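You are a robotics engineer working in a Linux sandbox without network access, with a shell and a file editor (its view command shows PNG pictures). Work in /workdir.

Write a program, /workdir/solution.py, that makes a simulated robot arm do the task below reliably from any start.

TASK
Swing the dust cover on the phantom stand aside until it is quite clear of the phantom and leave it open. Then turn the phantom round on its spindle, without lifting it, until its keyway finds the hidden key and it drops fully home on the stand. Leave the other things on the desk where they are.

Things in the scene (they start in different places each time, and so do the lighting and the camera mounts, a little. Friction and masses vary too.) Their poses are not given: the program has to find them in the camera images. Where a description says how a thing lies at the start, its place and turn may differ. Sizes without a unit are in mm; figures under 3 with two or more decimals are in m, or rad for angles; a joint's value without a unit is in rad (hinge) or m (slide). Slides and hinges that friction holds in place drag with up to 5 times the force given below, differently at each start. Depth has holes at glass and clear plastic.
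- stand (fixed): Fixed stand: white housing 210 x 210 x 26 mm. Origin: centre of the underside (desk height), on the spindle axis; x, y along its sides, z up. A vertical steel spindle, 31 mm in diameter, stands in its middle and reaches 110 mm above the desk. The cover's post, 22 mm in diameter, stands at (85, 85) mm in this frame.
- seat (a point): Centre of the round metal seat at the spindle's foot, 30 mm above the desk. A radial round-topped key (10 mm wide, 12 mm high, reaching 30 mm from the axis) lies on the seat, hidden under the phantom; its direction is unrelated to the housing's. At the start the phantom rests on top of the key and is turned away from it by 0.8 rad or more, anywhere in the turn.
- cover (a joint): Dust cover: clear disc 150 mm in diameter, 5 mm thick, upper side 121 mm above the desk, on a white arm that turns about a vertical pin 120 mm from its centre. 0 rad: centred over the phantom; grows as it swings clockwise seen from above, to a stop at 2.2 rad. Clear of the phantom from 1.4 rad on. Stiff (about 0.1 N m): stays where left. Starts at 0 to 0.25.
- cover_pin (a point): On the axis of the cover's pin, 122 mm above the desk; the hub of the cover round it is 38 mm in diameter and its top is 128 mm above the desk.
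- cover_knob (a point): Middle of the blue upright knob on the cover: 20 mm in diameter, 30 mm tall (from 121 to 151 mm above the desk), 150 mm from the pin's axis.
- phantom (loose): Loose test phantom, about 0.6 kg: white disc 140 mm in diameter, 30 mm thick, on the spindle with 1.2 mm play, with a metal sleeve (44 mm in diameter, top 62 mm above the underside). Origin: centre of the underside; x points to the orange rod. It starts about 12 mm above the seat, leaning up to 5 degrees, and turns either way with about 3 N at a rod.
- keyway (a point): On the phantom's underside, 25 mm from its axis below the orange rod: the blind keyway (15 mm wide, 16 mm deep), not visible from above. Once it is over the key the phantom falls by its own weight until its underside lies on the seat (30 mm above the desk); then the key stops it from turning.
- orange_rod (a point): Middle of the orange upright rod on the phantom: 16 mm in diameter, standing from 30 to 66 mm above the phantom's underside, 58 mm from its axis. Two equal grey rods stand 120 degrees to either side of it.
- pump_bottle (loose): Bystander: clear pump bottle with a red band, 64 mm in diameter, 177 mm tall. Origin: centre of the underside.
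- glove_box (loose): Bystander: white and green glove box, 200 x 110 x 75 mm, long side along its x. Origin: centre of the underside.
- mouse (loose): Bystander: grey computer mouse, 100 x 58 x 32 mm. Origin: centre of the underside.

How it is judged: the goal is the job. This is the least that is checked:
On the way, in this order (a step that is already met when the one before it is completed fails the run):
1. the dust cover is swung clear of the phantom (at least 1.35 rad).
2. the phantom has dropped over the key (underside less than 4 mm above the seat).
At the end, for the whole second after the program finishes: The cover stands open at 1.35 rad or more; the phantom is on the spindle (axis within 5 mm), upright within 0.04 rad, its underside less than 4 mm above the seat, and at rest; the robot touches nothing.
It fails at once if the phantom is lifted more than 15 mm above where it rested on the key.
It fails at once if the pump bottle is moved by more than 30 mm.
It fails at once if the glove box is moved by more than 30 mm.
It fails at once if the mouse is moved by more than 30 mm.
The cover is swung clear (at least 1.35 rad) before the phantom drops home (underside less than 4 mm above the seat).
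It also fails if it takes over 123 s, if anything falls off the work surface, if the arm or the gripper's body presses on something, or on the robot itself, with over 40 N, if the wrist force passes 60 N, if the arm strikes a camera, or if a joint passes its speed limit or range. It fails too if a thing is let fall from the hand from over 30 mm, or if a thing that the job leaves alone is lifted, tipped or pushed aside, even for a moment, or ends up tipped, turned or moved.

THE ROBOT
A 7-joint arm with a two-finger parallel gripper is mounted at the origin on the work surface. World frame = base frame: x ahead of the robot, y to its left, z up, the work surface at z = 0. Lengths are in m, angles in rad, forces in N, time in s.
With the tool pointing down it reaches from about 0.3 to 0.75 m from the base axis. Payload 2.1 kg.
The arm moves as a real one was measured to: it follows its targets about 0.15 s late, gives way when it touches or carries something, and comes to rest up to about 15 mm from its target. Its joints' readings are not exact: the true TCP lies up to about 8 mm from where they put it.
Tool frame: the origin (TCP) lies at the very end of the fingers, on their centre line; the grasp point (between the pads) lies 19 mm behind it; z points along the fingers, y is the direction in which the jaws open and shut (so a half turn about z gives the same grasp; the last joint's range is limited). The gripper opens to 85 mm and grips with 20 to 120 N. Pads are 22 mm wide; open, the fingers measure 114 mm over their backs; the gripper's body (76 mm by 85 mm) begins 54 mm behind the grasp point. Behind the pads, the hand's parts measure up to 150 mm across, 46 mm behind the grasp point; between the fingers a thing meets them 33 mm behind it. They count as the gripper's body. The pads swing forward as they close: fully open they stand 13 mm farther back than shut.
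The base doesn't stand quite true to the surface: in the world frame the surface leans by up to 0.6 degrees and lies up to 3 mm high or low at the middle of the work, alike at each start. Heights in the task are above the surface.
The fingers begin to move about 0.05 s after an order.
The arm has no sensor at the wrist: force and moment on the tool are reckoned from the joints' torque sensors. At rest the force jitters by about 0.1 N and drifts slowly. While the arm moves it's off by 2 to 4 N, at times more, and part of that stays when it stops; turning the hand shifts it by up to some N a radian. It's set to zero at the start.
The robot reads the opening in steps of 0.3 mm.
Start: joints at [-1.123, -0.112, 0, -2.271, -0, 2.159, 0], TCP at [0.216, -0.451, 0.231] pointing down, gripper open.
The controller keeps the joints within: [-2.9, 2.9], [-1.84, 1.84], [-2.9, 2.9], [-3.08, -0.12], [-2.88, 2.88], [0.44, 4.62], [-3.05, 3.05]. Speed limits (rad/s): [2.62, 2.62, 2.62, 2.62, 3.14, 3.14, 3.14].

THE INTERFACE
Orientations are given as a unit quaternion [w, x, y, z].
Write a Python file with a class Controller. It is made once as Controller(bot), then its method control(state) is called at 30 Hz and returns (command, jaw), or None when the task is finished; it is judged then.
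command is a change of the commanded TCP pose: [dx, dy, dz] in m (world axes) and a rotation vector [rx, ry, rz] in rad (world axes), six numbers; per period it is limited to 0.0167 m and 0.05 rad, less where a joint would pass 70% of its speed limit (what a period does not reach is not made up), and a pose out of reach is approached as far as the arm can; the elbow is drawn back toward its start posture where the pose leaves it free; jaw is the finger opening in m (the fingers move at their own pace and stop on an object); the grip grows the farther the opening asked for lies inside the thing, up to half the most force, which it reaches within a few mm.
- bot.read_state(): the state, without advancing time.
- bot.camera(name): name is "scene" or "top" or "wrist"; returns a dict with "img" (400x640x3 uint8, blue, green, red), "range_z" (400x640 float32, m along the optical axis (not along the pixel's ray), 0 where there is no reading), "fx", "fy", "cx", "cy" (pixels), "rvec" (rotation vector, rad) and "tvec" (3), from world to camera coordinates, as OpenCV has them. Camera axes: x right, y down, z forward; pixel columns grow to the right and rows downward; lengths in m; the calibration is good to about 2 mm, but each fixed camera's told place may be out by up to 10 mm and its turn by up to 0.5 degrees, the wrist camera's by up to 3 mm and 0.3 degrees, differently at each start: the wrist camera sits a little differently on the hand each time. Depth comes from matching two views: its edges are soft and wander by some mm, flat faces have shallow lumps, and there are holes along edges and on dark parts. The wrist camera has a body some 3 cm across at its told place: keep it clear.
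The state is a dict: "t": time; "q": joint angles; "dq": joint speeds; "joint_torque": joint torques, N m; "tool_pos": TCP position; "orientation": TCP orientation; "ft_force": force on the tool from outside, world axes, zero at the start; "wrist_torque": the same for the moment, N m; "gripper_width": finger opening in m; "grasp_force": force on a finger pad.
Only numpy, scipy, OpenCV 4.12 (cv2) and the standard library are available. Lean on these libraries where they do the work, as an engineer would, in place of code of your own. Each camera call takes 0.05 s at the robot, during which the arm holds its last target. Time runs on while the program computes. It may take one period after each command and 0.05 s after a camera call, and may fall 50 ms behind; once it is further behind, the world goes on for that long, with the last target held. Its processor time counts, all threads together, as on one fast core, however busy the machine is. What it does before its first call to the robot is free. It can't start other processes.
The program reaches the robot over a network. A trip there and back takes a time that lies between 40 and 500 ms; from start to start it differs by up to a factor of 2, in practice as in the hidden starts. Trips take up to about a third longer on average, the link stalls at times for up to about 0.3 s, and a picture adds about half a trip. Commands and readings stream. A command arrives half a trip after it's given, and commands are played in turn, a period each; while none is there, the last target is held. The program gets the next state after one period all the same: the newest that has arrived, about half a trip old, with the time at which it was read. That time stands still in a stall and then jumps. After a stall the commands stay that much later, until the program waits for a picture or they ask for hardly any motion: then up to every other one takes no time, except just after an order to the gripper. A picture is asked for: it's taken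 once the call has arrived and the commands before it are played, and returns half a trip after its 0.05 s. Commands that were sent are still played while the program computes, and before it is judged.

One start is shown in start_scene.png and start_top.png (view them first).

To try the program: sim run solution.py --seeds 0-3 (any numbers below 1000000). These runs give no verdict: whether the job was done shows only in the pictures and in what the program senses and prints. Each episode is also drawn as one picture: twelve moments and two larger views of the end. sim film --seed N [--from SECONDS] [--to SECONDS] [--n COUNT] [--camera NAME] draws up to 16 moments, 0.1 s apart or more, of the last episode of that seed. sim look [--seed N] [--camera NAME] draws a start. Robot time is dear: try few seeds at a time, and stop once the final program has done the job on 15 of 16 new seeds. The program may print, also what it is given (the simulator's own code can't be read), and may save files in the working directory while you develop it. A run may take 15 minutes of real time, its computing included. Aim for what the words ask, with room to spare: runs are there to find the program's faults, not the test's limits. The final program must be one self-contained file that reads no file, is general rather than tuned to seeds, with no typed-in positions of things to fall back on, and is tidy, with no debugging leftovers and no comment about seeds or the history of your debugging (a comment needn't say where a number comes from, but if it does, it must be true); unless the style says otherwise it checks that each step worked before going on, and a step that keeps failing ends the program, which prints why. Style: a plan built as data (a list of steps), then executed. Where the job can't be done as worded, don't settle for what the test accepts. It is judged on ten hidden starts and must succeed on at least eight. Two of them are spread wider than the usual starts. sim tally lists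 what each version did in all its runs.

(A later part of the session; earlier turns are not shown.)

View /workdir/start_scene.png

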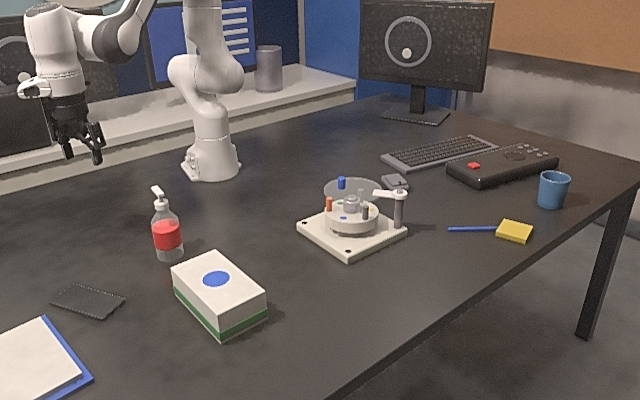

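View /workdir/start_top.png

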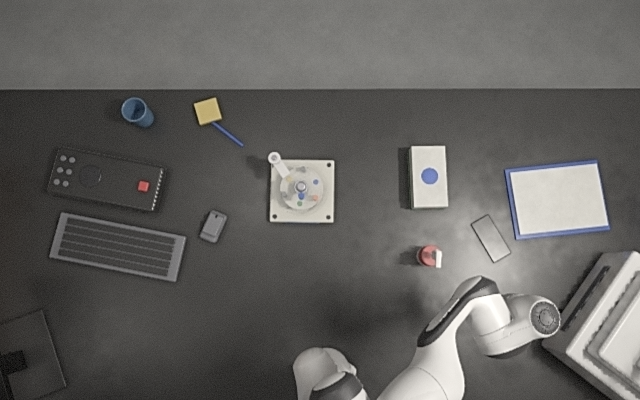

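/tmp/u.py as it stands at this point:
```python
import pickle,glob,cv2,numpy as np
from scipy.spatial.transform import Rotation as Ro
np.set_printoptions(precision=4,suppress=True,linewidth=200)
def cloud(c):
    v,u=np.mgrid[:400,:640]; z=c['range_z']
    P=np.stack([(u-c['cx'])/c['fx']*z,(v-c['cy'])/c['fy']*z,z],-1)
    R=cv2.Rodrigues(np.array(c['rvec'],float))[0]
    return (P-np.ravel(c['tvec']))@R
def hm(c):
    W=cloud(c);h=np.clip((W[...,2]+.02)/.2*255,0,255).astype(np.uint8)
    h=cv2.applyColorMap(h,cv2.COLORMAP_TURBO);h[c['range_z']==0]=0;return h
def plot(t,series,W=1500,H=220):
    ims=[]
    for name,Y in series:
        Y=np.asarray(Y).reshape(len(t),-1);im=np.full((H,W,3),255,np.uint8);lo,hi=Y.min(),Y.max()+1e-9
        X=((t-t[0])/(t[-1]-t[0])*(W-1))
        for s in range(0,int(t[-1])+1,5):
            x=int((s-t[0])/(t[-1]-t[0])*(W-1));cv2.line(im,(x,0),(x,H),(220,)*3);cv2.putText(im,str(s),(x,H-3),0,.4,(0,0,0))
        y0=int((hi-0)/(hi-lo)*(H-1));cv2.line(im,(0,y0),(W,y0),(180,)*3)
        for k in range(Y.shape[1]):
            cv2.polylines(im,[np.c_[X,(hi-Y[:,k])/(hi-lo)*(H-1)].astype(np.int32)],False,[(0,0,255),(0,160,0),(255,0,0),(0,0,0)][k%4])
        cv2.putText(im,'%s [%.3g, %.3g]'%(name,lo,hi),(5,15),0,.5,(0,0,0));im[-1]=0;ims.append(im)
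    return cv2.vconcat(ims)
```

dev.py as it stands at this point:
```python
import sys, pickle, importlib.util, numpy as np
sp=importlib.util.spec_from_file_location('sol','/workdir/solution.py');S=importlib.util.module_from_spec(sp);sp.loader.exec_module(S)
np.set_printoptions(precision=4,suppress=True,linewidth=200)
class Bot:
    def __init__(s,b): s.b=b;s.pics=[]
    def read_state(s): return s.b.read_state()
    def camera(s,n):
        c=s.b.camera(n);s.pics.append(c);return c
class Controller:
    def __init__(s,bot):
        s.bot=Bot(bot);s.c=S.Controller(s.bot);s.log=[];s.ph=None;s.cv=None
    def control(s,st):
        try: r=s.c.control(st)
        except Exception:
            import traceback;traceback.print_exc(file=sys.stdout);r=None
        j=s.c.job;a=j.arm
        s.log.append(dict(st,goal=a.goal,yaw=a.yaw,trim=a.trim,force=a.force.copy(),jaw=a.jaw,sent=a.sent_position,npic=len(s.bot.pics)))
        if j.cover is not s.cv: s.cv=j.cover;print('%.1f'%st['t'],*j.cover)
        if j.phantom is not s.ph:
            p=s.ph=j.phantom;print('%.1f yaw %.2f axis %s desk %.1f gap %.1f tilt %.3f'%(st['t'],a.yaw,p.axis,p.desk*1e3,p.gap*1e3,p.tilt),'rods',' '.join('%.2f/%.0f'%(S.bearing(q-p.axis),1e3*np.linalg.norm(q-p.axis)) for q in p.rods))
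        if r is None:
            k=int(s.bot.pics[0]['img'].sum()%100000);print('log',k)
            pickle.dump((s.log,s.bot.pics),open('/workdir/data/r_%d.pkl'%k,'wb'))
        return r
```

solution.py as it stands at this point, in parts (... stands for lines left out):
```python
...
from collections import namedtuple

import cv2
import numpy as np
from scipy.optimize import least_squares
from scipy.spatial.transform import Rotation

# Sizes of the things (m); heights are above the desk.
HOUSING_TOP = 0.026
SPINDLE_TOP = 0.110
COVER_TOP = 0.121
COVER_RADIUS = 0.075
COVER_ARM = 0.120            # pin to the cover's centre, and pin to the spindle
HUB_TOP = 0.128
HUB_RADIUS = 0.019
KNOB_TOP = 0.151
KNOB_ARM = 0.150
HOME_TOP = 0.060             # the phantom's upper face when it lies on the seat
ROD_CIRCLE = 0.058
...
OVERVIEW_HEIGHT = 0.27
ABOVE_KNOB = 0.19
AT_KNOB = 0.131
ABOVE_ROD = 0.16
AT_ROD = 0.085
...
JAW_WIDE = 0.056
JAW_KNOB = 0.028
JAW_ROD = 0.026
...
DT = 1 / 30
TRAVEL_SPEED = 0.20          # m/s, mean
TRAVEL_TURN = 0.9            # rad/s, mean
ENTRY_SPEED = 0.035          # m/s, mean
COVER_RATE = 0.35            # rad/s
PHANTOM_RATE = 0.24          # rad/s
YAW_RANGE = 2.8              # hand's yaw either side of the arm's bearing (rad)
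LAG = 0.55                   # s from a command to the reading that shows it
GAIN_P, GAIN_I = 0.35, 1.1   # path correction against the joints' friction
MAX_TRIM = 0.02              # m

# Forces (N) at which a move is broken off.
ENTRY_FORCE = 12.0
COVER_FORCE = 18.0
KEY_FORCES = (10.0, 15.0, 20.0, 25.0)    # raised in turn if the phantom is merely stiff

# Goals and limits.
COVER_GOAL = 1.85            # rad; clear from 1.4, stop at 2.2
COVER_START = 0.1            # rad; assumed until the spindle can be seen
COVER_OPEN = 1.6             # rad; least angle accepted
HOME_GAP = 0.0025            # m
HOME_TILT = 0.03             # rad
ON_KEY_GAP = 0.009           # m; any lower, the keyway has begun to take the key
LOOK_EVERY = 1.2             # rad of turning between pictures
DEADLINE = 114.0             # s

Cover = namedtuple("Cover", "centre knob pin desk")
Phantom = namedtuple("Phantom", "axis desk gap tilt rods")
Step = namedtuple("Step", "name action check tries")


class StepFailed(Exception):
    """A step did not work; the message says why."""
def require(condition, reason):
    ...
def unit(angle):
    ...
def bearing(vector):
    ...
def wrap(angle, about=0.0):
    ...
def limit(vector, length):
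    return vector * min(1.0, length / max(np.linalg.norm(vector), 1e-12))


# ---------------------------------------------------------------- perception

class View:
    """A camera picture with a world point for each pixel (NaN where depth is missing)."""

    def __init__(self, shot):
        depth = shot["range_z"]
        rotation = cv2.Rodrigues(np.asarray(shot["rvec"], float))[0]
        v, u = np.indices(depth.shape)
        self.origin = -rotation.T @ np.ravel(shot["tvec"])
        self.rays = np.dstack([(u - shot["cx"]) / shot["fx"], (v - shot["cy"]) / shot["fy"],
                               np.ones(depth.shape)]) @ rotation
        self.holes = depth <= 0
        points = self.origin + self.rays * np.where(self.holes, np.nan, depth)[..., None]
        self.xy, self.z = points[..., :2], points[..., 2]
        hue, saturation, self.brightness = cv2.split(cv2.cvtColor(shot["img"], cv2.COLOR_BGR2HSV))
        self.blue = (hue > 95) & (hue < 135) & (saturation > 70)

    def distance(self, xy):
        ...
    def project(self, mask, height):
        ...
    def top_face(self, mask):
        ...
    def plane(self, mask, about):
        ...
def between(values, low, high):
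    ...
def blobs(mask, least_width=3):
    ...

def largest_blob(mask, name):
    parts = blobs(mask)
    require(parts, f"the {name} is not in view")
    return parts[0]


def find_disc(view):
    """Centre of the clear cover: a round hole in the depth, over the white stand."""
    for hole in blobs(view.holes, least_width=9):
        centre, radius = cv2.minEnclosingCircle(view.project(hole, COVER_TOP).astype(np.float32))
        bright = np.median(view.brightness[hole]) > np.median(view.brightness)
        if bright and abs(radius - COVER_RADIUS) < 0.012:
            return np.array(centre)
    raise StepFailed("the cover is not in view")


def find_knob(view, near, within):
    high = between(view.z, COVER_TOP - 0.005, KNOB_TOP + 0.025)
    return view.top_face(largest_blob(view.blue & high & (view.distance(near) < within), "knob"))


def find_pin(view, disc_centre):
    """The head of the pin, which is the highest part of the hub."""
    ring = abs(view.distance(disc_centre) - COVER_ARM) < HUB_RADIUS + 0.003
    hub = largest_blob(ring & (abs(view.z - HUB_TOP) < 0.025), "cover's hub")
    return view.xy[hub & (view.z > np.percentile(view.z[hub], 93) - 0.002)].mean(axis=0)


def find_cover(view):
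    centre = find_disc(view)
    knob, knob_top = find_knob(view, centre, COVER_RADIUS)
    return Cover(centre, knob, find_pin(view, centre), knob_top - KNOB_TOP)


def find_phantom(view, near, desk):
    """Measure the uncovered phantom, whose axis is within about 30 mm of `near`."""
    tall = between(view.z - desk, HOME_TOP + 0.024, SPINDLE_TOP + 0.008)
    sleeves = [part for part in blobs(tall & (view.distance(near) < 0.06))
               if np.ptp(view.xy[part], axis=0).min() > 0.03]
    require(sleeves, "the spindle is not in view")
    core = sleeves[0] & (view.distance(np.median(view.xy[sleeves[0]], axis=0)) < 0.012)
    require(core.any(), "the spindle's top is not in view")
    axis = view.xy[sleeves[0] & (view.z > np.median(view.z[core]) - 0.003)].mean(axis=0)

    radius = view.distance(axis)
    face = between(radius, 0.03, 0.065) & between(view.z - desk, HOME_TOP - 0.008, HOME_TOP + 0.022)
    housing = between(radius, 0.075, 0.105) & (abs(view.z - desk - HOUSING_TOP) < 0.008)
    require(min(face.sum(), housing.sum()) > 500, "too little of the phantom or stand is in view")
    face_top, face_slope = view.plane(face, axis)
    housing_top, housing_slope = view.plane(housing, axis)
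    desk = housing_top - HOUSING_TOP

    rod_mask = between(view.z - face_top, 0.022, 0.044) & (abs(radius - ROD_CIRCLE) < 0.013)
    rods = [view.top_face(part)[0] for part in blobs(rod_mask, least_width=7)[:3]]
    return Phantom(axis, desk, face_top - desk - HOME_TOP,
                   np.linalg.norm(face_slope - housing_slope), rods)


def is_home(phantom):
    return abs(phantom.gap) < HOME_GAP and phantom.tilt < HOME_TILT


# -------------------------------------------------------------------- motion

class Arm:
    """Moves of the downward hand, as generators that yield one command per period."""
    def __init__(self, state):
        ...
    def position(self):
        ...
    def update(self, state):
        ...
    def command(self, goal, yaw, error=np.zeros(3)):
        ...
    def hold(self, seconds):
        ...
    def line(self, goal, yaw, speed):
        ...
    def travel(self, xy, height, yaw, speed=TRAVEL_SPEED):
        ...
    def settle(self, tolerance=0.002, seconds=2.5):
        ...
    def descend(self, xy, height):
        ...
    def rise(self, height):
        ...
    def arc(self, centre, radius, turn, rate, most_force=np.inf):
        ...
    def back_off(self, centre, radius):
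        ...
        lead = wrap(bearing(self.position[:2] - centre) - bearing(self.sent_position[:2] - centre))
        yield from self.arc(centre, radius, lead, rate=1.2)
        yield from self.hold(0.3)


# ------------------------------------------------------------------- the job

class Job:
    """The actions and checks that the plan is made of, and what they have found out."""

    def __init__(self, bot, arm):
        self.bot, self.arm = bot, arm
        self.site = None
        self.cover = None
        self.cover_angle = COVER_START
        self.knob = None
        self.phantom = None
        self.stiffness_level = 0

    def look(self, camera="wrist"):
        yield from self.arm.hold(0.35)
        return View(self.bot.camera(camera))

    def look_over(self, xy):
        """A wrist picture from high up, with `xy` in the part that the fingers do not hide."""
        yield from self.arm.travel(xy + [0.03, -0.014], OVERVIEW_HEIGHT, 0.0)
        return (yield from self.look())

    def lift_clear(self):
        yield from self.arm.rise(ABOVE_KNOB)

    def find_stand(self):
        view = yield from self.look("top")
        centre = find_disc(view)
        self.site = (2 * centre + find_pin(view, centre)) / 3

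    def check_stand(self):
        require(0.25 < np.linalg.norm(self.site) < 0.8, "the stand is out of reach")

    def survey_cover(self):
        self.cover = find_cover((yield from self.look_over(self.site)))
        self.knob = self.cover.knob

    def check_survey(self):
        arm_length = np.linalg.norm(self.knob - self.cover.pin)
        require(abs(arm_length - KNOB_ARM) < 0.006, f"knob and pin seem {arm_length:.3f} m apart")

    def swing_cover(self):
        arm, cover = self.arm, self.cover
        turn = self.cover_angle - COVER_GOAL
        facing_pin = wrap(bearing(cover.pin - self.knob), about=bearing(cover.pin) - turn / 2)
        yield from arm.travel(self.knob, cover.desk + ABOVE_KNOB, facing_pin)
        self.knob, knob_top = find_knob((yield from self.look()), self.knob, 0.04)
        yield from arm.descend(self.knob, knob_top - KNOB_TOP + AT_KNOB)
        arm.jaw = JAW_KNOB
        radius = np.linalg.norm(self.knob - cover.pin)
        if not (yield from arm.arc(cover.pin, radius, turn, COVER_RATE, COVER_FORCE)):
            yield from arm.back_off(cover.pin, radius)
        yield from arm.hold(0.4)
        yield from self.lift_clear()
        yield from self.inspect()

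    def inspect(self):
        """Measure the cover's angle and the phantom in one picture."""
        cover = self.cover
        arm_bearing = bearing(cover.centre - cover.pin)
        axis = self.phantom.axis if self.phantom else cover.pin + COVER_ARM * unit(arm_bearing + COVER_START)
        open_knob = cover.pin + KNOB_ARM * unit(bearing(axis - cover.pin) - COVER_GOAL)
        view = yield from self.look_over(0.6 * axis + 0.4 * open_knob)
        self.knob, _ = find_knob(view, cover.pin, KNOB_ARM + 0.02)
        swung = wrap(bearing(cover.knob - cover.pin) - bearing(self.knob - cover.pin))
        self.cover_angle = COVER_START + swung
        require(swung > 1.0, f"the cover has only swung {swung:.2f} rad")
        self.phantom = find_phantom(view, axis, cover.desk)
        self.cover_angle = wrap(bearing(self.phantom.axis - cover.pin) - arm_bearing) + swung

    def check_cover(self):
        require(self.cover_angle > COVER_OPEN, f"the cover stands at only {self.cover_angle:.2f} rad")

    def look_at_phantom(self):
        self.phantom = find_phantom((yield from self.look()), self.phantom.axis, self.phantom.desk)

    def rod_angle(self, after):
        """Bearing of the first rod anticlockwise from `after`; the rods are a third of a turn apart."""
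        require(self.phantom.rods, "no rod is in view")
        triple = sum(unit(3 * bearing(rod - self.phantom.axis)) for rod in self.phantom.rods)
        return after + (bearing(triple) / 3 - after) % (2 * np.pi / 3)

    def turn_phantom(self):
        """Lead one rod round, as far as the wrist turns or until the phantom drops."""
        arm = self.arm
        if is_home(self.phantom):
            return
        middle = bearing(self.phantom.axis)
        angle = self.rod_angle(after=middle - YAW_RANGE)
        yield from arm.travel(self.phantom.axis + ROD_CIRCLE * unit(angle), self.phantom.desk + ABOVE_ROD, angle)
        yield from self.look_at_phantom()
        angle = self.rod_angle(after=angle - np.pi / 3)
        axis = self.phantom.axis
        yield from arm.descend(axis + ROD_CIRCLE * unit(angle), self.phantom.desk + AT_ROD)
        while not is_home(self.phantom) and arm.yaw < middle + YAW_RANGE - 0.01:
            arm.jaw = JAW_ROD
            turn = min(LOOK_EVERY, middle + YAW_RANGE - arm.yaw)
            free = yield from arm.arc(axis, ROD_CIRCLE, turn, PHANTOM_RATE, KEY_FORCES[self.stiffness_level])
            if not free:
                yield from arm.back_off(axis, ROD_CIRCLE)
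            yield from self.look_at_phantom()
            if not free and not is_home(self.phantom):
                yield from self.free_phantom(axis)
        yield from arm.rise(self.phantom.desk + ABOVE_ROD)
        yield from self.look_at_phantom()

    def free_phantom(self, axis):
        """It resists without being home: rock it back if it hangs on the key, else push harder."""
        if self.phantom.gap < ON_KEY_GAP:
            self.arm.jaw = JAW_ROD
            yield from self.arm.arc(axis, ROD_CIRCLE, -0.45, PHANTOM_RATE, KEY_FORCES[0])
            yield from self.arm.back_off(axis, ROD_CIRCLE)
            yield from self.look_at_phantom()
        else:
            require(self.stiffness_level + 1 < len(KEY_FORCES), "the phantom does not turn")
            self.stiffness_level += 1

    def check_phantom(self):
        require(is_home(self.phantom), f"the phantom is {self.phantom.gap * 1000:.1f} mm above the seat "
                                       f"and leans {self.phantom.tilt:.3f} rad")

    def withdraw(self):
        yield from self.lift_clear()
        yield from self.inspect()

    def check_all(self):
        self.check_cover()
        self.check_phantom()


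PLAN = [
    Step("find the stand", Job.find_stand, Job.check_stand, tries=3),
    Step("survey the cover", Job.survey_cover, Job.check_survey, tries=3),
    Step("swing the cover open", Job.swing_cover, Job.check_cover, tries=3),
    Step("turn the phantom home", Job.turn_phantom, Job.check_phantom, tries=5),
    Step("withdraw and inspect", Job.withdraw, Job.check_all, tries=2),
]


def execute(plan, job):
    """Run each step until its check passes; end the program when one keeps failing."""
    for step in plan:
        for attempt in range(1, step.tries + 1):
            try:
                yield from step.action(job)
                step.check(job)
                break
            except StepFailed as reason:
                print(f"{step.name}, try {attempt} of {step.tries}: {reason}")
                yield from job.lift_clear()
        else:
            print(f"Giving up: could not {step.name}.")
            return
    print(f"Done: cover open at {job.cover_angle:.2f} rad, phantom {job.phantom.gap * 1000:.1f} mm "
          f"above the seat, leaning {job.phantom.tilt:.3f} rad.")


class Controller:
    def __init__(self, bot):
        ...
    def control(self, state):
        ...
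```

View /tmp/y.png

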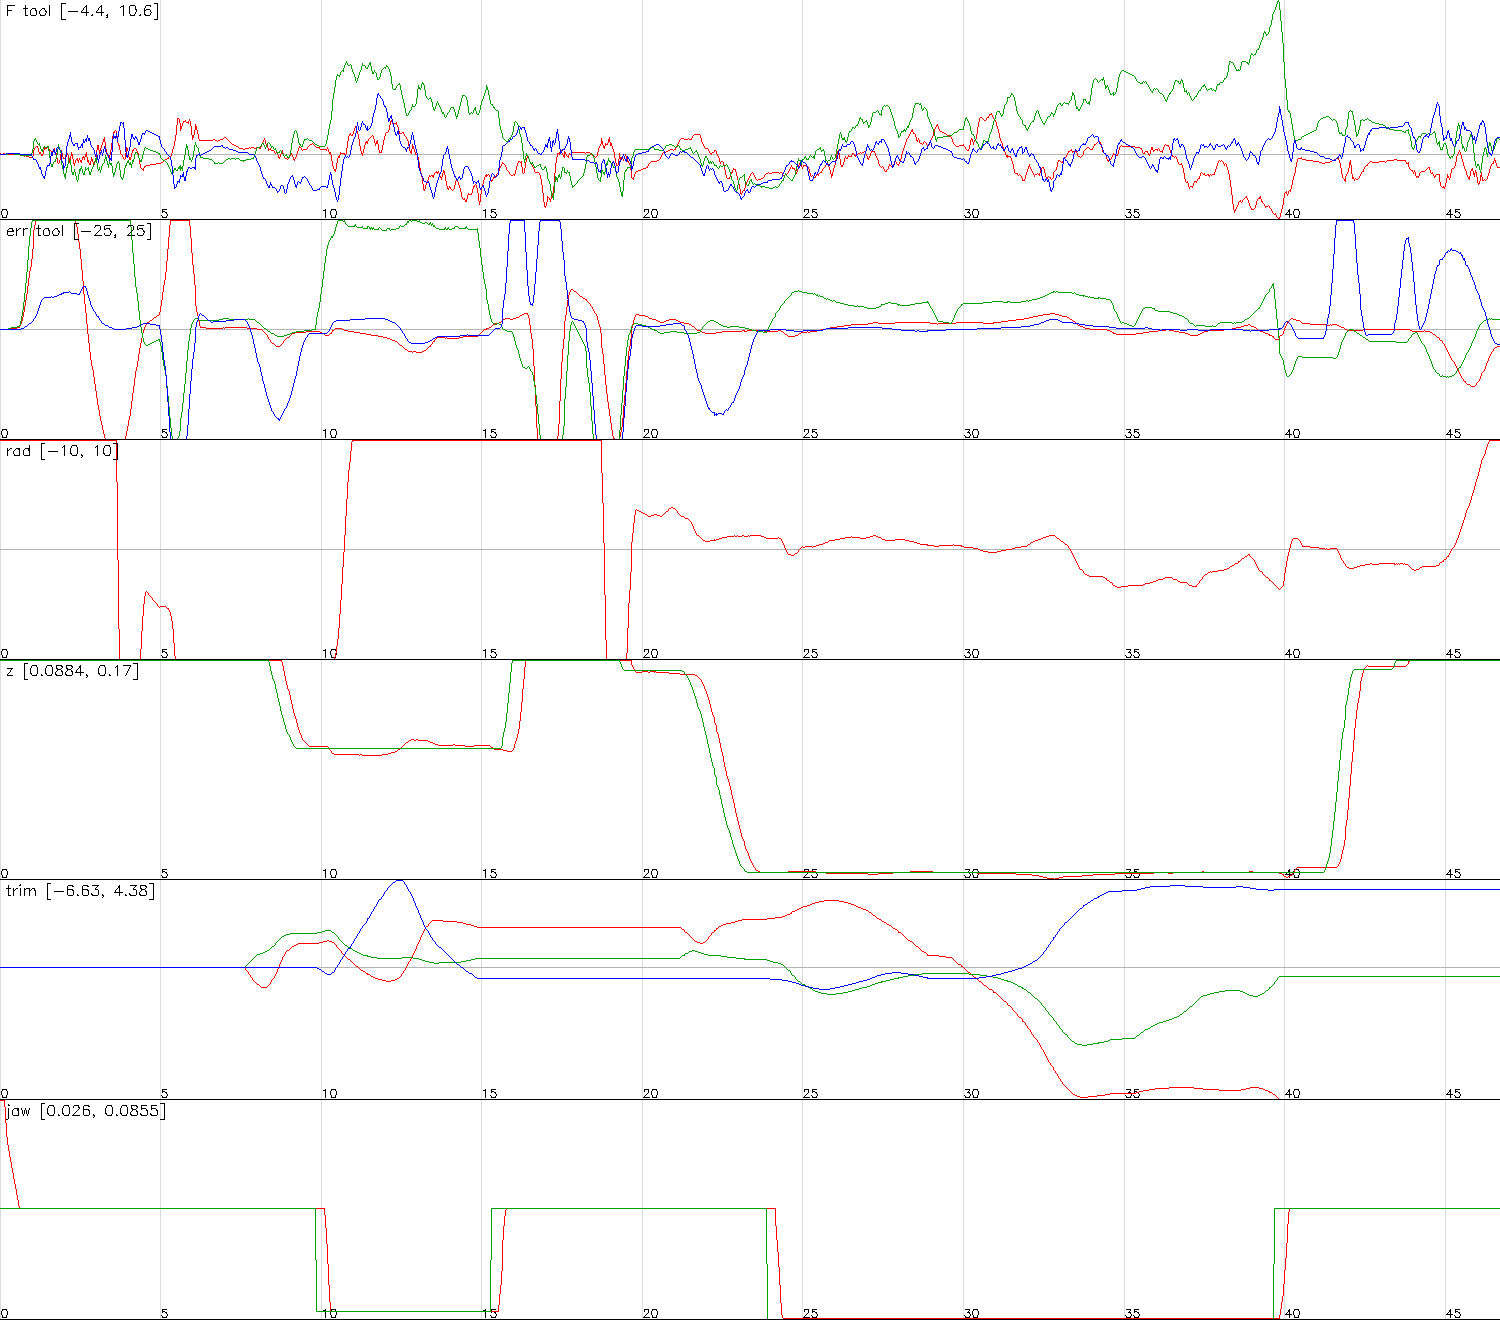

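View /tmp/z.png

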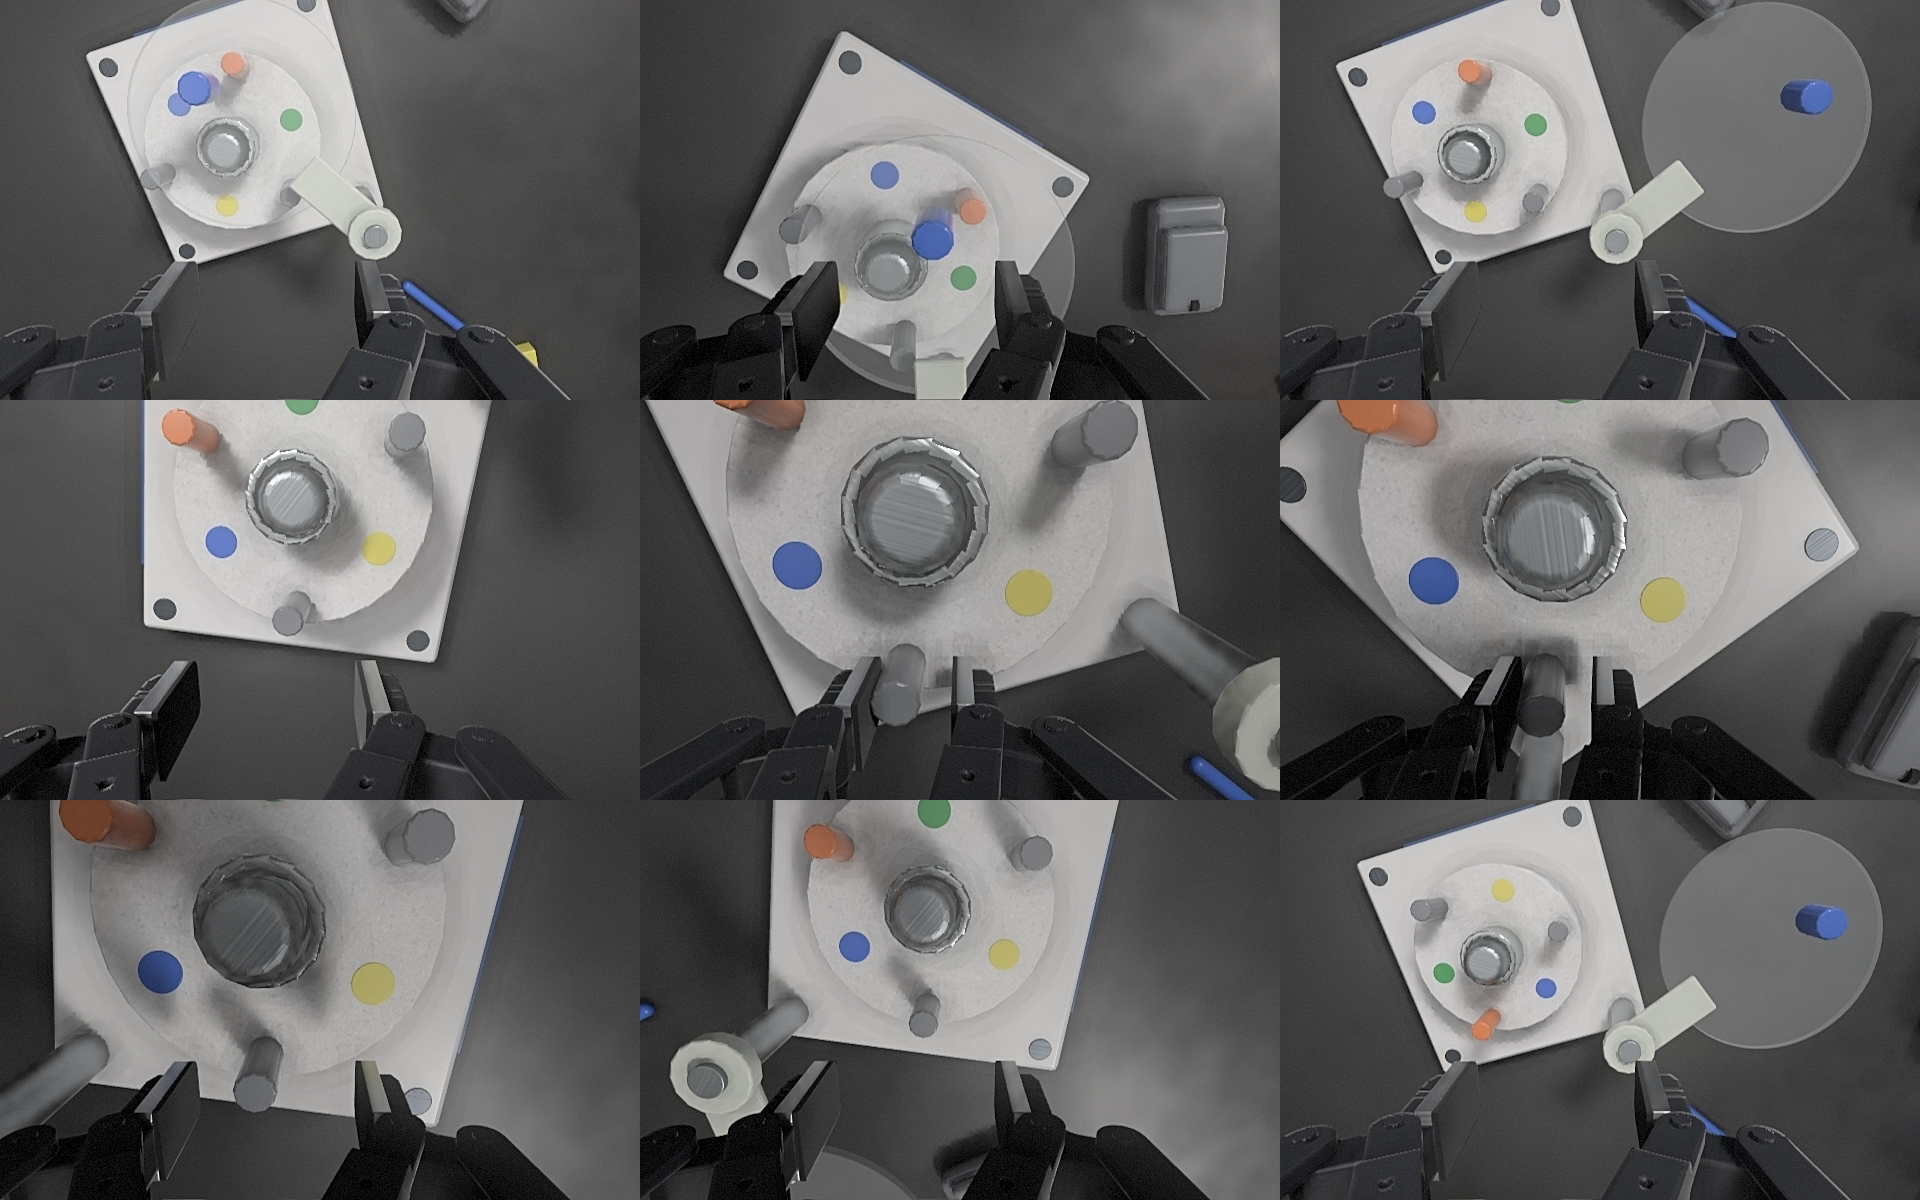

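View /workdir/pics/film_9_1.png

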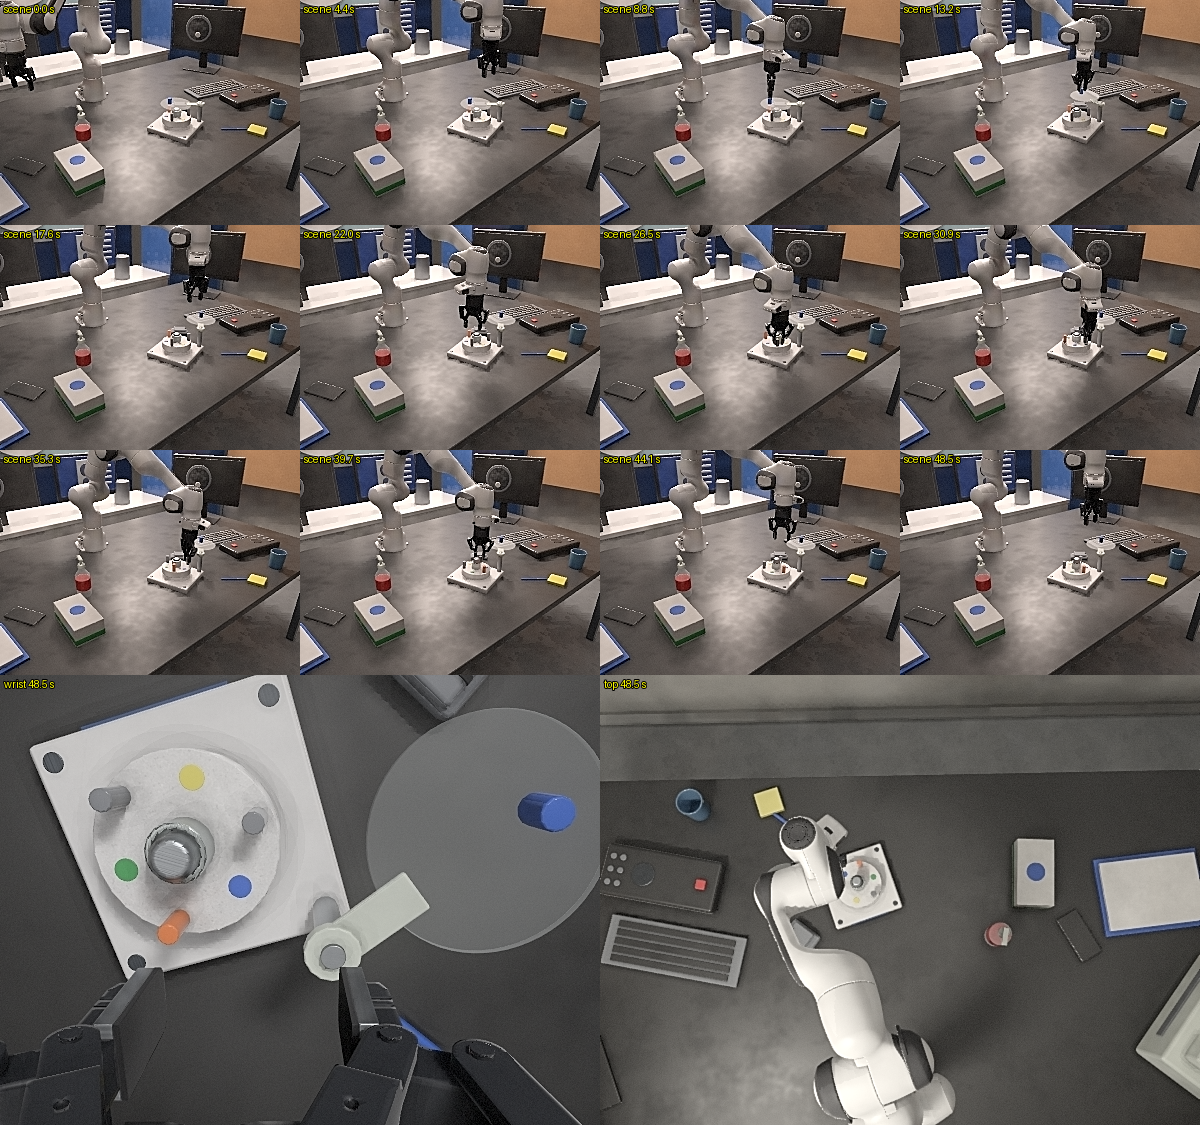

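```bash
cd /workdir; cat > /tmp/scan.py <<'E'
import subprocess,cv2,numpy as np,pickle,os
d=pickle.load(open('data/p0_0_344.pkl','rb'))
cs=[pickle.load(open('data/'+f,'rb'))['top'] for f in os.listdir('data') if f.startswith('p0')]
rv=cs[0]['rvec'];from scipy.spatial.transform import Rotation as Ro
R=Ro.from_rotvec([np.ravel(c['rvec']) for c in cs]).mean().as_matrix();o=np.array([.327,0,1.605]);c=cs[0]
def w(u,v,z):
    r=R.T@[(u-c['cx'])/c['fx'],(v-c['cy'])/c['fy'],1];return (o+r*(z-o[2])/r[2])[:2]
for s in range(20,90):
    f=subprocess.run(['sim','look','--seed',str(s),'--camera','top'],capture_output=True,text=True).stdout.split()[-1]
    im=cv2.imread(f);os.remove(f);h=cv2.cvtColor(im,cv2.COLOR_BGR2HSV)
    m=((h[...,2]>165)&(h[...,1]<70)).astype(np.uint8);m[:,:225]=0;m[:,410:]=0;m[275:]=0;m[:115]=0
    cn=max(cv2.findContours(m,0,1)[0],key=cv2.contourArea);mm=np.zeros_like(m);cv2.drawContours(mm,[cv2.convexHull(cn)],0,1,-1)
    mm=cv2.morphologyEx(mm,cv2.MORPH_OPEN,np.ones((15,15)));(u,v),sz,a=cv2.minAreaRect(cv2.findNonZero(mm));yaw=-np.radians((a+45)%90-45)
    S=w(u,v,.026);r=(((h[...,0]<6)|(h[...,0]>172))&(h[...,1]>90));r[:,:380]=0;r[:190]=0;r[300:]=0;vv,uu=np.nonzero(r);B=w(np.median(uu),np.median(vv),.08)
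    pin=S+.12*np.array([np.cos(yaw+.785),np.sin(yaw+.785)]);k=pin+.15*np.array([np.cos(yaw+3.927-1.8),np.sin(yaw+3.927-1.8)])
    print(s,S.round(3),round(yaw,2),np.round(sz),'bottle',B.round(3),round(np.linalg.norm(B-S),3),'reach',round(np.linalg.norm(k),3))
E
python3 /tmp/scan.py > /tmp/scan.txt; awk '{print $NF, $0}' /tmp/scan.txt | sort -n | tail -6; awk '{print $(NF-2), $0}' /tmp/scan.txt | sort -n | head -8
```

```text
0.685 42 [0.648 0.059] 0.11 [70. 65.] bottle [ 0.392 -0.246] 0.398 reach 0.685
0.685 65 [ 0.629 -0.095] -0.2 [65. 70.] bottle [ 0.384 -0.313] 0.327 reach 0.685
0.687 63 [0.603 0.106] -0.0 [68. 66.] bottle [ 0.422 -0.314] 0.457 reach 0.687
0.697 55 [0.562 0.13 ] -0.2 [68. 68.] bottle [ 0.429 -0.266] 0.418 reach 0.697
0.714 47 [0.575 0.128] -0.24 [69. 69.] bottle [ 0.435 -0.271] 0.423 reach 0.714
0.723 79 [0.61  0.026] -0.34 [68. 69.] bottle [ 0.398 -0.3  ] 0.389 reach 0.723
nan 20 [0.495 0.032] -0.0 [66. 64.] bottle [nan nan] nan reach 0.557
nan 71 [0.538 0.015] 0.1 [69. 65.] bottle [nan nan] nan reach 0.569
0.185 31 [ 0.529 -0.158] -0.0 [68. 62.] bottle [ 0.435 -0.317] 0.185 reach 0.537
0.185 73 [ 0.468 -0.092] 0.32 [67. 64.] bottle [ 0.403 -0.265] 0.185 reach 0.421
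0.211 25 [ 0.535 -0.153] -0.0 [68. 61.] bottle [ 0.384 -0.3  ] 0.211 reach 0.544
0.214 27 [ 0.526 -0.146] -0.14 [64. 68.] bottle [ 0.4   -0.319] 0.214 reach 0.565
0.22 49 [ 0.489 -0.112] 0.1 [68. 65.] bottle [ 0.39 -0.31] 0.22 reach 0.483
0.22 60 [ 0.58  -0.169] 0.32 [67. 63.] bottle [ 0.381 -0.262] 0.22 reach 0.519
numpy/_core/fromnumeric.py:3860: RuntimeWarning: Mean of empty slice.
  return _methods._mean(a, axis=axis, dtype=dtype,
numpy/_core/_methods.py:144: RuntimeWarning: invalid value encountered in scalar divide
  ret = ret.dtype.type(ret / rcount)
numpy/_core/fromnumeric.py:3860: RuntimeWarning: Mean of empty slice.
  return _methods._mean(a, axis=axis, dtype=dtype,
numpy/_core/_methods.py:144: RuntimeWarning: invalid value encountered in scalar divide
  ret = ret.dtype.type(ret / rcount)
```

```bash
cd /workdir; python3 - <<'E'
s=open('solution.py').read()
def rep(a,b):
    global s
    assert s.count(a)==1,a
    s=s.replace(a,b)
rep('''HOUSING_TOP = 0.026
''','''HOUSING_TOP = 0.026
HOUSING_SIDE = 0.210
''')
rep('''COVER_GOAL = 1.85            # rad; clear from 1.4, stop at 2.2
COVER_START = 0.1            # rad; assumed until the spindle can be seen
COVER_OPEN = 1.6             # rad; least angle accepted
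''','''COVER_GOALS = (1.9, 1.8, 1.7, 1.62)      # rad, the first within reach; clear from 1.4, stop at 2.2
COVER_OPEN = 1.5             # rad; least angle accepted
''')
rep('''LAG = 0.55 ''','''REACH = 0.75                 # m from the base axis
LAG = 0.55 ''')
rep("ON_KEY_GAP = 0.009 ","ON_KEY_GAP = 0.008 ")
rep('''DEADLINE = 114.0 ''','''MOST_SEARCH = 7.0            # rad of turning in one try: a full turn and some over
DEADLINE = 114.0 ''')
rep('"centre knob pin desk"','"pin knob skew spindle desk"')
rep('"""A camera picture with','"""A depth picture with')
rep('''        hue, saturation, self.brightness = cv2.split(cv2.cvtColor(shot["img"], cv2.COLOR_BGR2HSV))
        self.blue = (hue > 95) & (hue < 135) & (saturation > 70)
''','')
a=s.index('def find_disc');b=s.index('def find_phantom')
s=s[:a]+'''def find_disc(view):
    """Centre of the clear cover, which shows as a round hole in the depth."""
    for hole in blobs(view.holes, least_width=9):
        centre, radius = cv2.minEnclosingCircle(view.project(hole, COVER_TOP).astype(np.float32))
        if abs(radius - COVER_RADIUS) < 0.012:
            return np.array(centre)
    raise StepFailed("the cover is not in view")


def find_pin(view, disc):
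    """The head of the pin, which is the highest part of the hub."""
    ring = abs(view.distance(disc) - COVER_ARM) < HUB_RADIUS + 0.003
    hub = largest_blob(ring & (abs(view.z - HUB_TOP) < 0.025), "cover's hub")
    return view.xy[hub & (view.z > np.percentile(view.z[hub], 93) - 0.002)].mean(axis=0)


def find_knob(view, pin):
    """Centre and height of the knob's top."""
    ring = abs(view.distance(pin) - KNOB_ARM) < 0.022
    return view.top_face(largest_blob(ring & (abs(view.z - KNOB_TOP) < 0.02), "knob"))


def find_spindle(view, disc, pin, desk):
    """The cover hides the spindle: turn the housing's square about the pin until it fits."""
    points = view.xy[(abs(view.z - desk - HOUSING_TOP) < 0.006) & (view.distance(disc) < 0.2)]
    require(len(points) > 500, "the housing is not in view")

    def points_inside(diagonal):
        sides = np.c_[unit(diagonal + np.pi / 4), unit(diagonal - np.pi / 4)]
        local = (points[::4] - pin - COVER_ARM * unit(diagonal)) @ sides
        return np.sum(abs(local).max(axis=1) < HOUSING_SIDE / 2)

    diagonal = max(bearing(disc - pin) + np.arange(-0.1, 0.8, 0.01), key=points_inside)
    return pin + COVER_ARM * unit(diagonal)


def find_cover(view):
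    """Measure the shut cover; `skew` is the knob's bearing from the pin less the disc's."""
    disc = find_disc(view)
    pin = find_pin(view, disc)
    knob, knob_top = find_knob(view, pin)
    desk = knob_top - KNOB_TOP
    skew = wrap(bearing(knob - pin) - bearing(disc - pin))
    return Cover(pin, knob, skew, find_spindle(view, disc, pin, desk), desk)


def cover_angle(cover):
    return wrap(bearing(cover.spindle - cover.pin) - bearing(cover.knob - cover.pin) + cover.skew)


def knob_at(cover, angle):
    return cover.pin + KNOB_ARM * unit(bearing(cover.spindle - cover.pin) + cover.skew - angle)


'''+s[b:]
rep("blobs(rod_mask, least_width=7)[:3]]","blobs(rod_mask, least_width=7)]")
rep('''def is_home(phantom):''','''def rod_bearing(axis, rods, after):
    """Bearing of the first rod anticlockwise from `after`; the rods are a third of a turn apart."""
    require(rods, "no rod is in view")
    tripled = sum(unit(3 * bearing(rod - axis)) for rod in rods)
    return after + (bearing(tripled) / 3 - after) % (2 * np.pi / 3)


def is_home(phantom):''')
a=s.index('class Job:');b=s.index('def execute')
s=s[:a]+'''class Job:
    """The actions and checks that the plan is made of, and what they have found out."""

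    def __init__(self, bot, arm):
        self.bot, self.arm = bot, arm
        self.rough_disc = self.rough_pin = None
        self.cover = None
        self.phantom = None
        self.force_level = 0

    def look(self, camera="wrist"):
        yield from self.arm.hold(0.35)
        return View(self.bot.camera(camera))

    def look_over(self, first, second):
        """A wrist picture from high up, with two places side by side above the fingers."""
        middle = (first + second) / 2
        ahead = bearing(middle)
        yaw = ahead + wrap(2 * (bearing(second - first) + np.pi / 2 - ahead)) / 2
        place = middle + 0.025 * unit(yaw) - 0.014 * unit(yaw + np.pi / 2)
        yield from self.arm.travel(place, OVERVIEW_HEIGHT, yaw)
        return (yield from self.look())

    def look_at_phantom(self):
        self.phantom = find_phantom((yield from self.look()), self.phantom.axis, self.phantom.desk)

    def lift_clear(self):
        yield from self.arm.rise(ABOVE_KNOB)

    def find_stand(self):
        view = yield from self.look("top")
        self.rough_disc = find_disc(view)
        self.rough_pin = find_pin(view, self.rough_disc)

    def check_stand(self):
        require(0.3 < np.linalg.norm(self.rough_disc) < REACH, "the stand is out of reach")

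    def survey_cover(self):
        self.cover = find_cover((yield from self.look_over(self.rough_disc, self.rough_pin)))

    def check_survey(self):
        length = np.linalg.norm(self.cover.knob - self.cover.pin)
        require(abs(length - KNOB_ARM) < 0.006, f"knob and pin seem {length:.3f} m apart")

    def swing_cover(self):
        arm, cover = self.arm, self.cover
        goal = next((angle for angle in COVER_GOALS if np.linalg.norm(knob_at(cover, angle)) < REACH),
                    COVER_GOALS[-1])
        turn = cover_angle(cover) - goal
        facing_pin = wrap(bearing(cover.pin - cover.knob), about=bearing(cover.pin) - turn / 2)
        yield from arm.travel(cover.knob, cover.desk + ABOVE_KNOB, facing_pin)
        knob, knob_top = find_knob((yield from self.look()), cover.pin)
        yield from arm.descend(knob, knob_top - KNOB_TOP + AT_KNOB)
        arm.jaw = JAW_KNOB
        radius = np.linalg.norm(knob - cover.pin)
        if not (yield from arm.arc(cover.pin, radius, turn, COVER_RATE, COVER_FORCE)):
            yield from arm.back_off(cover.pin, radius)
        yield from arm.hold(0.4)
        self.cover = cover._replace(knob=arm.goal[:2])
        yield from self.inspect()

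    def inspect(self):
        """Lift the hand clear; measure the cover and, if it is uncovered, the phantom."""
        yield from self.lift_clear()
        view = yield from self.look_over(self.cover.spindle, self.cover.knob)
        self.cover = self.cover._replace(knob=find_knob(view, self.cover.pin)[0])
        self.check_cover()
        self.phantom = find_phantom(view, self.cover.spindle, self.cover.desk)
        self.cover = self.cover._replace(spindle=self.phantom.axis)

    def check_cover(self):
        angle = cover_angle(self.cover)
        require(angle > COVER_OPEN, f"the cover stands at only {angle:.2f} rad")

    def turn_phantom(self):
        """The wrist cannot make a full turn, so go back for another rod when it runs out."""
        yield from self.look_at_phantom()
        searched = 0.0
        while not is_home(self.phantom) and searched < MOST_SEARCH:
            middle = bearing(self.phantom.axis)
            yield from self.straddle_rod(after=middle - YAW_RANGE)
            start_yaw = self.arm.yaw
            yield from self.lead_rod(min(middle + YAW_RANGE, start_yaw + MOST_SEARCH - searched + 0.1))
            searched += self.arm.yaw - start_yaw
            yield from self.arm.rise(self.phantom.desk + ABOVE_ROD)
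            yield from self.look_at_phantom()

    def straddle_rod(self, after):
        """Put the fingers to either side of a rod, with the camera over the spindle."""
        phantom = self.phantom
        angle = rod_bearing(phantom.axis, phantom.rods, after)
        yield from self.arm.travel(phantom.axis + ROD_CIRCLE * unit(angle), phantom.desk + ABOVE_ROD, angle)
        yield from self.look_at_phantom()
        phantom = self.phantom
        angle = rod_bearing(phantom.axis, phantom.rods, after=angle - np.pi / 3)
        yield from self.arm.descend(phantom.axis + ROD_CIRCLE * unit(angle), phantom.desk + AT_ROD)

    def lead_rod(self, end_yaw):
        """Turn anticlockwise until the phantom is home or the hand has come to `end_yaw`."""
        arm, axis = self.arm, self.phantom.axis
        while not is_home(self.phantom) and arm.yaw < end_yaw - 0.01:
            arm.jaw = JAW_ROD
            turn = min(LOOK_EVERY, end_yaw - arm.yaw)
            blocked = not (yield from arm.arc(axis, ROD_CIRCLE, turn, PHANTOM_RATE, KEY_FORCES[self.force_level]))
            if blocked:
                yield from arm.back_off(axis, ROD_CIRCLE)
            yield from self.look_at_phantom()
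            if not is_home(self.phantom):
                self.check_rod_follows()
                if blocked:
                    yield from self.free_phantom(axis)

    def check_rod_follows(self):
        """Judged by the other two rods, since the fingers may hide the one they lead."""
        axis, hand = self.phantom.axis, self.arm.position[:2]
        others = [rod for rod in self.phantom.rods if np.linalg.norm(rod - hand) > 0.05]
        expected = bearing(hand - axis)
        if others:
            require(abs(rod_bearing(axis, others, expected - np.pi / 3) - expected) < 0.5,
                    "the rod has slipped from between the fingers")

    def free_phantom(self, axis):
        """It resists without being home: rock it back if it hangs on the key, else push harder."""
        if self.phantom.gap < ON_KEY_GAP:
            self.arm.jaw = JAW_ROD
            yield from self.arm.arc(axis, ROD_CIRCLE, -0.4, PHANTOM_RATE, KEY_FORCES[0])
            yield from self.arm.back_off(axis, ROD_CIRCLE)
            yield from self.look_at_phantom()
        if not is_home(self.phantom):
            require(self.force_level + 1 < len(KEY_FORCES), "the phantom is jammed")
            self.force_level += 1

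    def check_phantom(self):
        require(is_home(self.phantom), f"the phantom is {self.phantom.gap * 1000:.1f} mm above the seat "
                                       f"and leans {self.phantom.tilt:.3f} rad")

    def check_all(self):
        self.check_cover()
        self.check_phantom()


PLAN = [
    Step("find the stand", Job.find_stand, Job.check_stand, tries=3),
    Step("survey the cover", Job.survey_cover, Job.check_survey, tries=3),
    Step("swing the cover open", Job.swing_cover, Job.check_cover, tries=3),
    Step("turn the phantom home", Job.turn_phantom, Job.check_phantom, tries=3),
    Step("withdraw and confirm the result", Job.inspect, Job.check_all, tries=2),
]


'''+s[b:]
rep("{job.cover_angle:.2f} rad, phantom {job.phantom.gap * 1000:.1f} mm \"\n          f\"above","{cover_angle(job.cover):.2f} rad, phantom \"\n          f\"{job.phantom.gap * 1000:.1f} mm above")
open('solution.py','w').write(s)
d=open('dev.py').read().replace("print('%.1f'%st['t'],*j.cover)","print('%.1f'%st['t'],*[np.round(x,4) for x in j.cover],'angle %.3f'%S.cover_angle(j.cover))")
open('dev.py','w').write(d)
E
python3 - <<'E'
import sys,time;sys.path[:0]=['/tmp','/workdir']
from u import *
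import solution as S
for f in sorted(glob.glob('data/p1_*'))+['data/r_9078.pkl']:
    log,pics=pickle.load(open(f,'rb'));t=time.time()
    c=S.find_cover(S.View(pics[1]));print(c,S.cover_angle(c),time.time()-t)
E
sim run dev.py --seeds 79; sim run dev.py --seeds 73;  sim run dev.py --seeds 10
```

```text
Cover(pin=array([0.6486, 0.2247]), knob=array([0.5493, 0.1123]), skew=np.float64(-0.023274765681081), spindle=array([0.5942, 0.1177]), desk=np.float64(0.005670627368891651)) 0.22999999999999998 0.1012265682220459
Cover(pin=array([ 0.5565, -0.0544]), knob=array([ 0.4193, -0.1137]), skew=np.float64(-0.013357718452194245), spindle=array([ 0.4506, -0.111 ]), desk=np.float64(0.0046572539312048356)) 0.06999999999999984 0.10909509658813477
Cover(pin=array([0.649 , 0.2247]), knob=array([0.5493, 0.1125]), skew=np.float64(-0.02151668685495345), spindle=array([0.5941, 0.118 ]), desk=np.float64(0.005324787761289251)) 0.22999999999999998 0.09183931350708008
seed 79: ran (50.48 s, 0.07 s of it while the program computed)
  peaks (forces smoothed over 0.04 s; joint_speed as a share of its limit): {'wrist_N': 11.63, 'joint_speed': 0.46}
  printed:
    4.3 [0.72  0.078] [0.5839 0.0166] -0.0176 [0.612  0.0257] 0.0036 angle 0.010
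    16.5 [0.72  0.078] [0.7059 0.2271] -0.0176 [0.612  0.0257] 0.0036 angle 1.911
    19.2 [0.72  0.078] [0.7061 0.2292] -0.0176 [0.6121 0.0291] 0.0036 angle 1.887
    19.2 yaw -0.44 axis [0.6121 0.0291] desk 3.8 gap 10.5 tilt 0.072 rods -1.69/56 2.51/59 0.45/58
    20.1 yaw -0.44 axis [0.6121 0.0295] desk 3.8 gap 10.4 tilt 0.069 rods -1.68/56 2.52/59 0.46/58
    22.3 yaw -1.66 axis [0.6111 0.0256] desk 4.0 gap 10.4 tilt 0.070 rods 0.46/57 2.51/59 -1.68/56
    31.9 yaw -0.46 axis [0.6113 0.029 ] desk 3.7 gap 11.2 tilt 0.050 rods -0.62/56 1.50/58 -0.16/57 -2.62/52 -0.91/61
    37.8 yaw 0.74 axis [0.6094 0.0312] desk 3.9 gap 11.2 tilt 0.044 rods 0.47/56 2.61/58 0.98/53 -1.50/51
    42.5 yaw 1.20 axis [0.6082 0.0311] desk 4.2 gap 0.3 tilt 0.002 rods -0.99/56 -3.08/58 1.13/57 0.69/56 1.84/54
    44.8 yaw 1.20 axis [0.6095 0.0309] desk 4.2 gap 0.4 tilt 0.001 rods -1.00/56 -3.08/58 1.13/56
    Done: cover open at 1.88 rad, phantom 0.3 mm above the seat, leaning 0.001 rad.
    48.5 [0.72  0.078] [0.7061 0.2292] -0.0176 [0.6118 0.0302] 0.0036 angle 1.878
    48.5 yaw -0.44 axis [0.6118 0.0302] desk 4.0 gap 0.3 tilt 0.001 rods -3.07/58 -1.00/58 1.13/57
    log 20045
seed 79 drawn, picture: /workdir/pics/film_10_79.png
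1 run
seed 73: ran (58.93 s, 0.13 s of it while the program computed)
  peaks (forces smoothed over 0.04 s; joint_speed as a share of its limit): {'wrist_N': 2.34, 'joint_speed': 0.5}
  printed:
    3.5 [0.5062 0.0309] [ 0.4182 -0.0894] -0.018 [ 0.4547 -0.0775] 0.0048 angle 0.170
    15.5 [0.5062 0.0309] [0.3978 0.1377] -0.018 [ 0.4547 -0.0775] 0.0048 angle 1.887
    18.2 [0.5062 0.0309] [0.3916 0.1274] -0.018 [ 0.4524 -0.077 ] 0.0048 angle 1.789
    18.2 yaw 0.26 axis [ 0.4524 -0.077 ] desk 5.7 gap 11.0 tilt 0.046 rods -2.58/56 -0.43/57 1.62/60
    19.0 yaw 0.26 axis [ 0.4525 -0.0768] desk 5.7 gap 11.0 tilt 0.046 rods -2.58/56 -0.43/57 1.62/59
    23.0 yaw -2.56 axis [ 0.4563 -0.0782] desk 5.1 gap 11.1 tilt 0.048 rods -0.44/56 1.63/58 -2.58/56
    32.7 yaw -1.35 axis [ 0.455  -0.0755] desk 4.4 gap 9.9 tilt 0.071 rods -1.46/55 0.63/57 -0.99/56 2.82/53
    38.6 yaw -0.15 axis [ 0.4527 -0.0751] desk 4.3 gap 10.5 tilt 0.067 rods -0.28/56 1.80/57 0.18/56 -2.28/51 -2.25/55 -0.58/59
    44.4 yaw 1.05 axis [ 0.4524 -0.0769] desk 4.7 gap 11.3 tilt 0.037 rods 0.84/56 2.97/58 -1.13/52 1.37/51
    50.4 yaw 2.24 axis [ 0.4544 -0.0785] desk 5.3 gap 0.2 tilt 0.003 rods 0.22/58 2.29/56 -1.91/54 2.03/48 2.67/52 2.74/58 1.88/54 2.10/59
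    52.8 yaw 2.24 axis [ 0.455  -0.0785] desk 5.6 gap 0.3 tilt 0.000 rods 0.21/59 -1.86/56 2.29/56
    Done: cover open at 1.79 rad, phantom 0.3 mm above the seat, leaning 0.002 rad.
    56.9 [0.5062 0.0309] [0.3915 0.1269] -0.018 [ 0.4522 -0.0767] 0.0048 angle 1.785
    56.9 yaw 0.29 axis [ 0.4522 -0.0767] desk 5.8 gap 0.3 tilt 0.002 rods -1.85/57 2.28/56 0.20/59
    log 19259
seed 73 drawn, picture: /workdir/pics/film_11_73.png
1 run
seed 10: ran (51.23 s, 0.12 s of it while the program computed)
  peaks (forces smoothed over 0.04 s; joint_speed as a share of its limit): {'wrist_N': 2.18, 'joint_speed': 0.5}
  printed:
    3.3 [ 0.6124 -0.0825] [ 0.4742 -0.1402] -0.0142 [ 0.5094 -0.1442] 0.0036 angle 0.130
    15.3 [ 0.6124 -0.0825] [0.5833 0.0643] -0.0142 [ 0.5094 -0.1442] 0.0036 angle 1.901
    18.0 [ 0.6124 -0.0825] [0.5821 0.0647] -0.0142 [ 0.51   -0.1405] 0.0036 angle 1.869
    18.0 yaw -0.34 axis [ 0.51   -0.1405] desk 4.7 gap 10.1 tilt 0.067 rods 2.17/56 0.04/57 -2.01/58
    18.8 yaw -0.34 axis [ 0.5098 -0.1406] desk 4.8 gap 10.0 tilt 0.067 rods 2.17/56 -2.01/58 0.04/57
    21.5 yaw -2.03 axis [ 0.5071 -0.1432] desk 4.0 gap 10.0 tilt 0.066 rods 2.18/55 0.04/57 -2.01/58
    31.1 yaw -0.82 axis [ 0.5083 -0.142 ] desk 3.4 gap 10.5 tilt 0.060 rods 1.13/56 -1.01/57 -2.95/53 -0.49/56
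    37.0 yaw 0.38 axis [ 0.5089 -0.14  ] desk 3.5 gap 11.0 tilt 0.048 rods 0.17/56 2.35/55 -1.76/55 0.65/50 0.12/66
    42.9 yaw 1.57 axis [ 0.508  -0.1389] desk 4.1 gap 0.2 tilt 0.001 rods -0.30/56 1.79/57 -2.48/54 1.43/50 2.04/52 1.24/53 2.12/58
    45.2 yaw 1.57 axis [ 0.5086 -0.1393] desk 4.6 gap 0.2 tilt 0.001 rods -0.30/56 -2.42/57 1.78/58
    Done: cover open at 1.87 rad, phantom 0.1 mm above the seat, leaning 0.001 rad.
    49.2 [ 0.6124 -0.0825] [0.5819 0.0643] -0.0142 [ 0.5099 -0.1405] 0.0036 angle 1.866
    49.2 yaw -0.34 axis [ 0.5099 -0.1405] desk 4.9 gap 0.1 tilt 0.001 rods -2.42/58 -0.32/56 1.78/57
    log 3013
seed 10 drawn, picture: /workdir/pics/film_12_10.png
1 run
```

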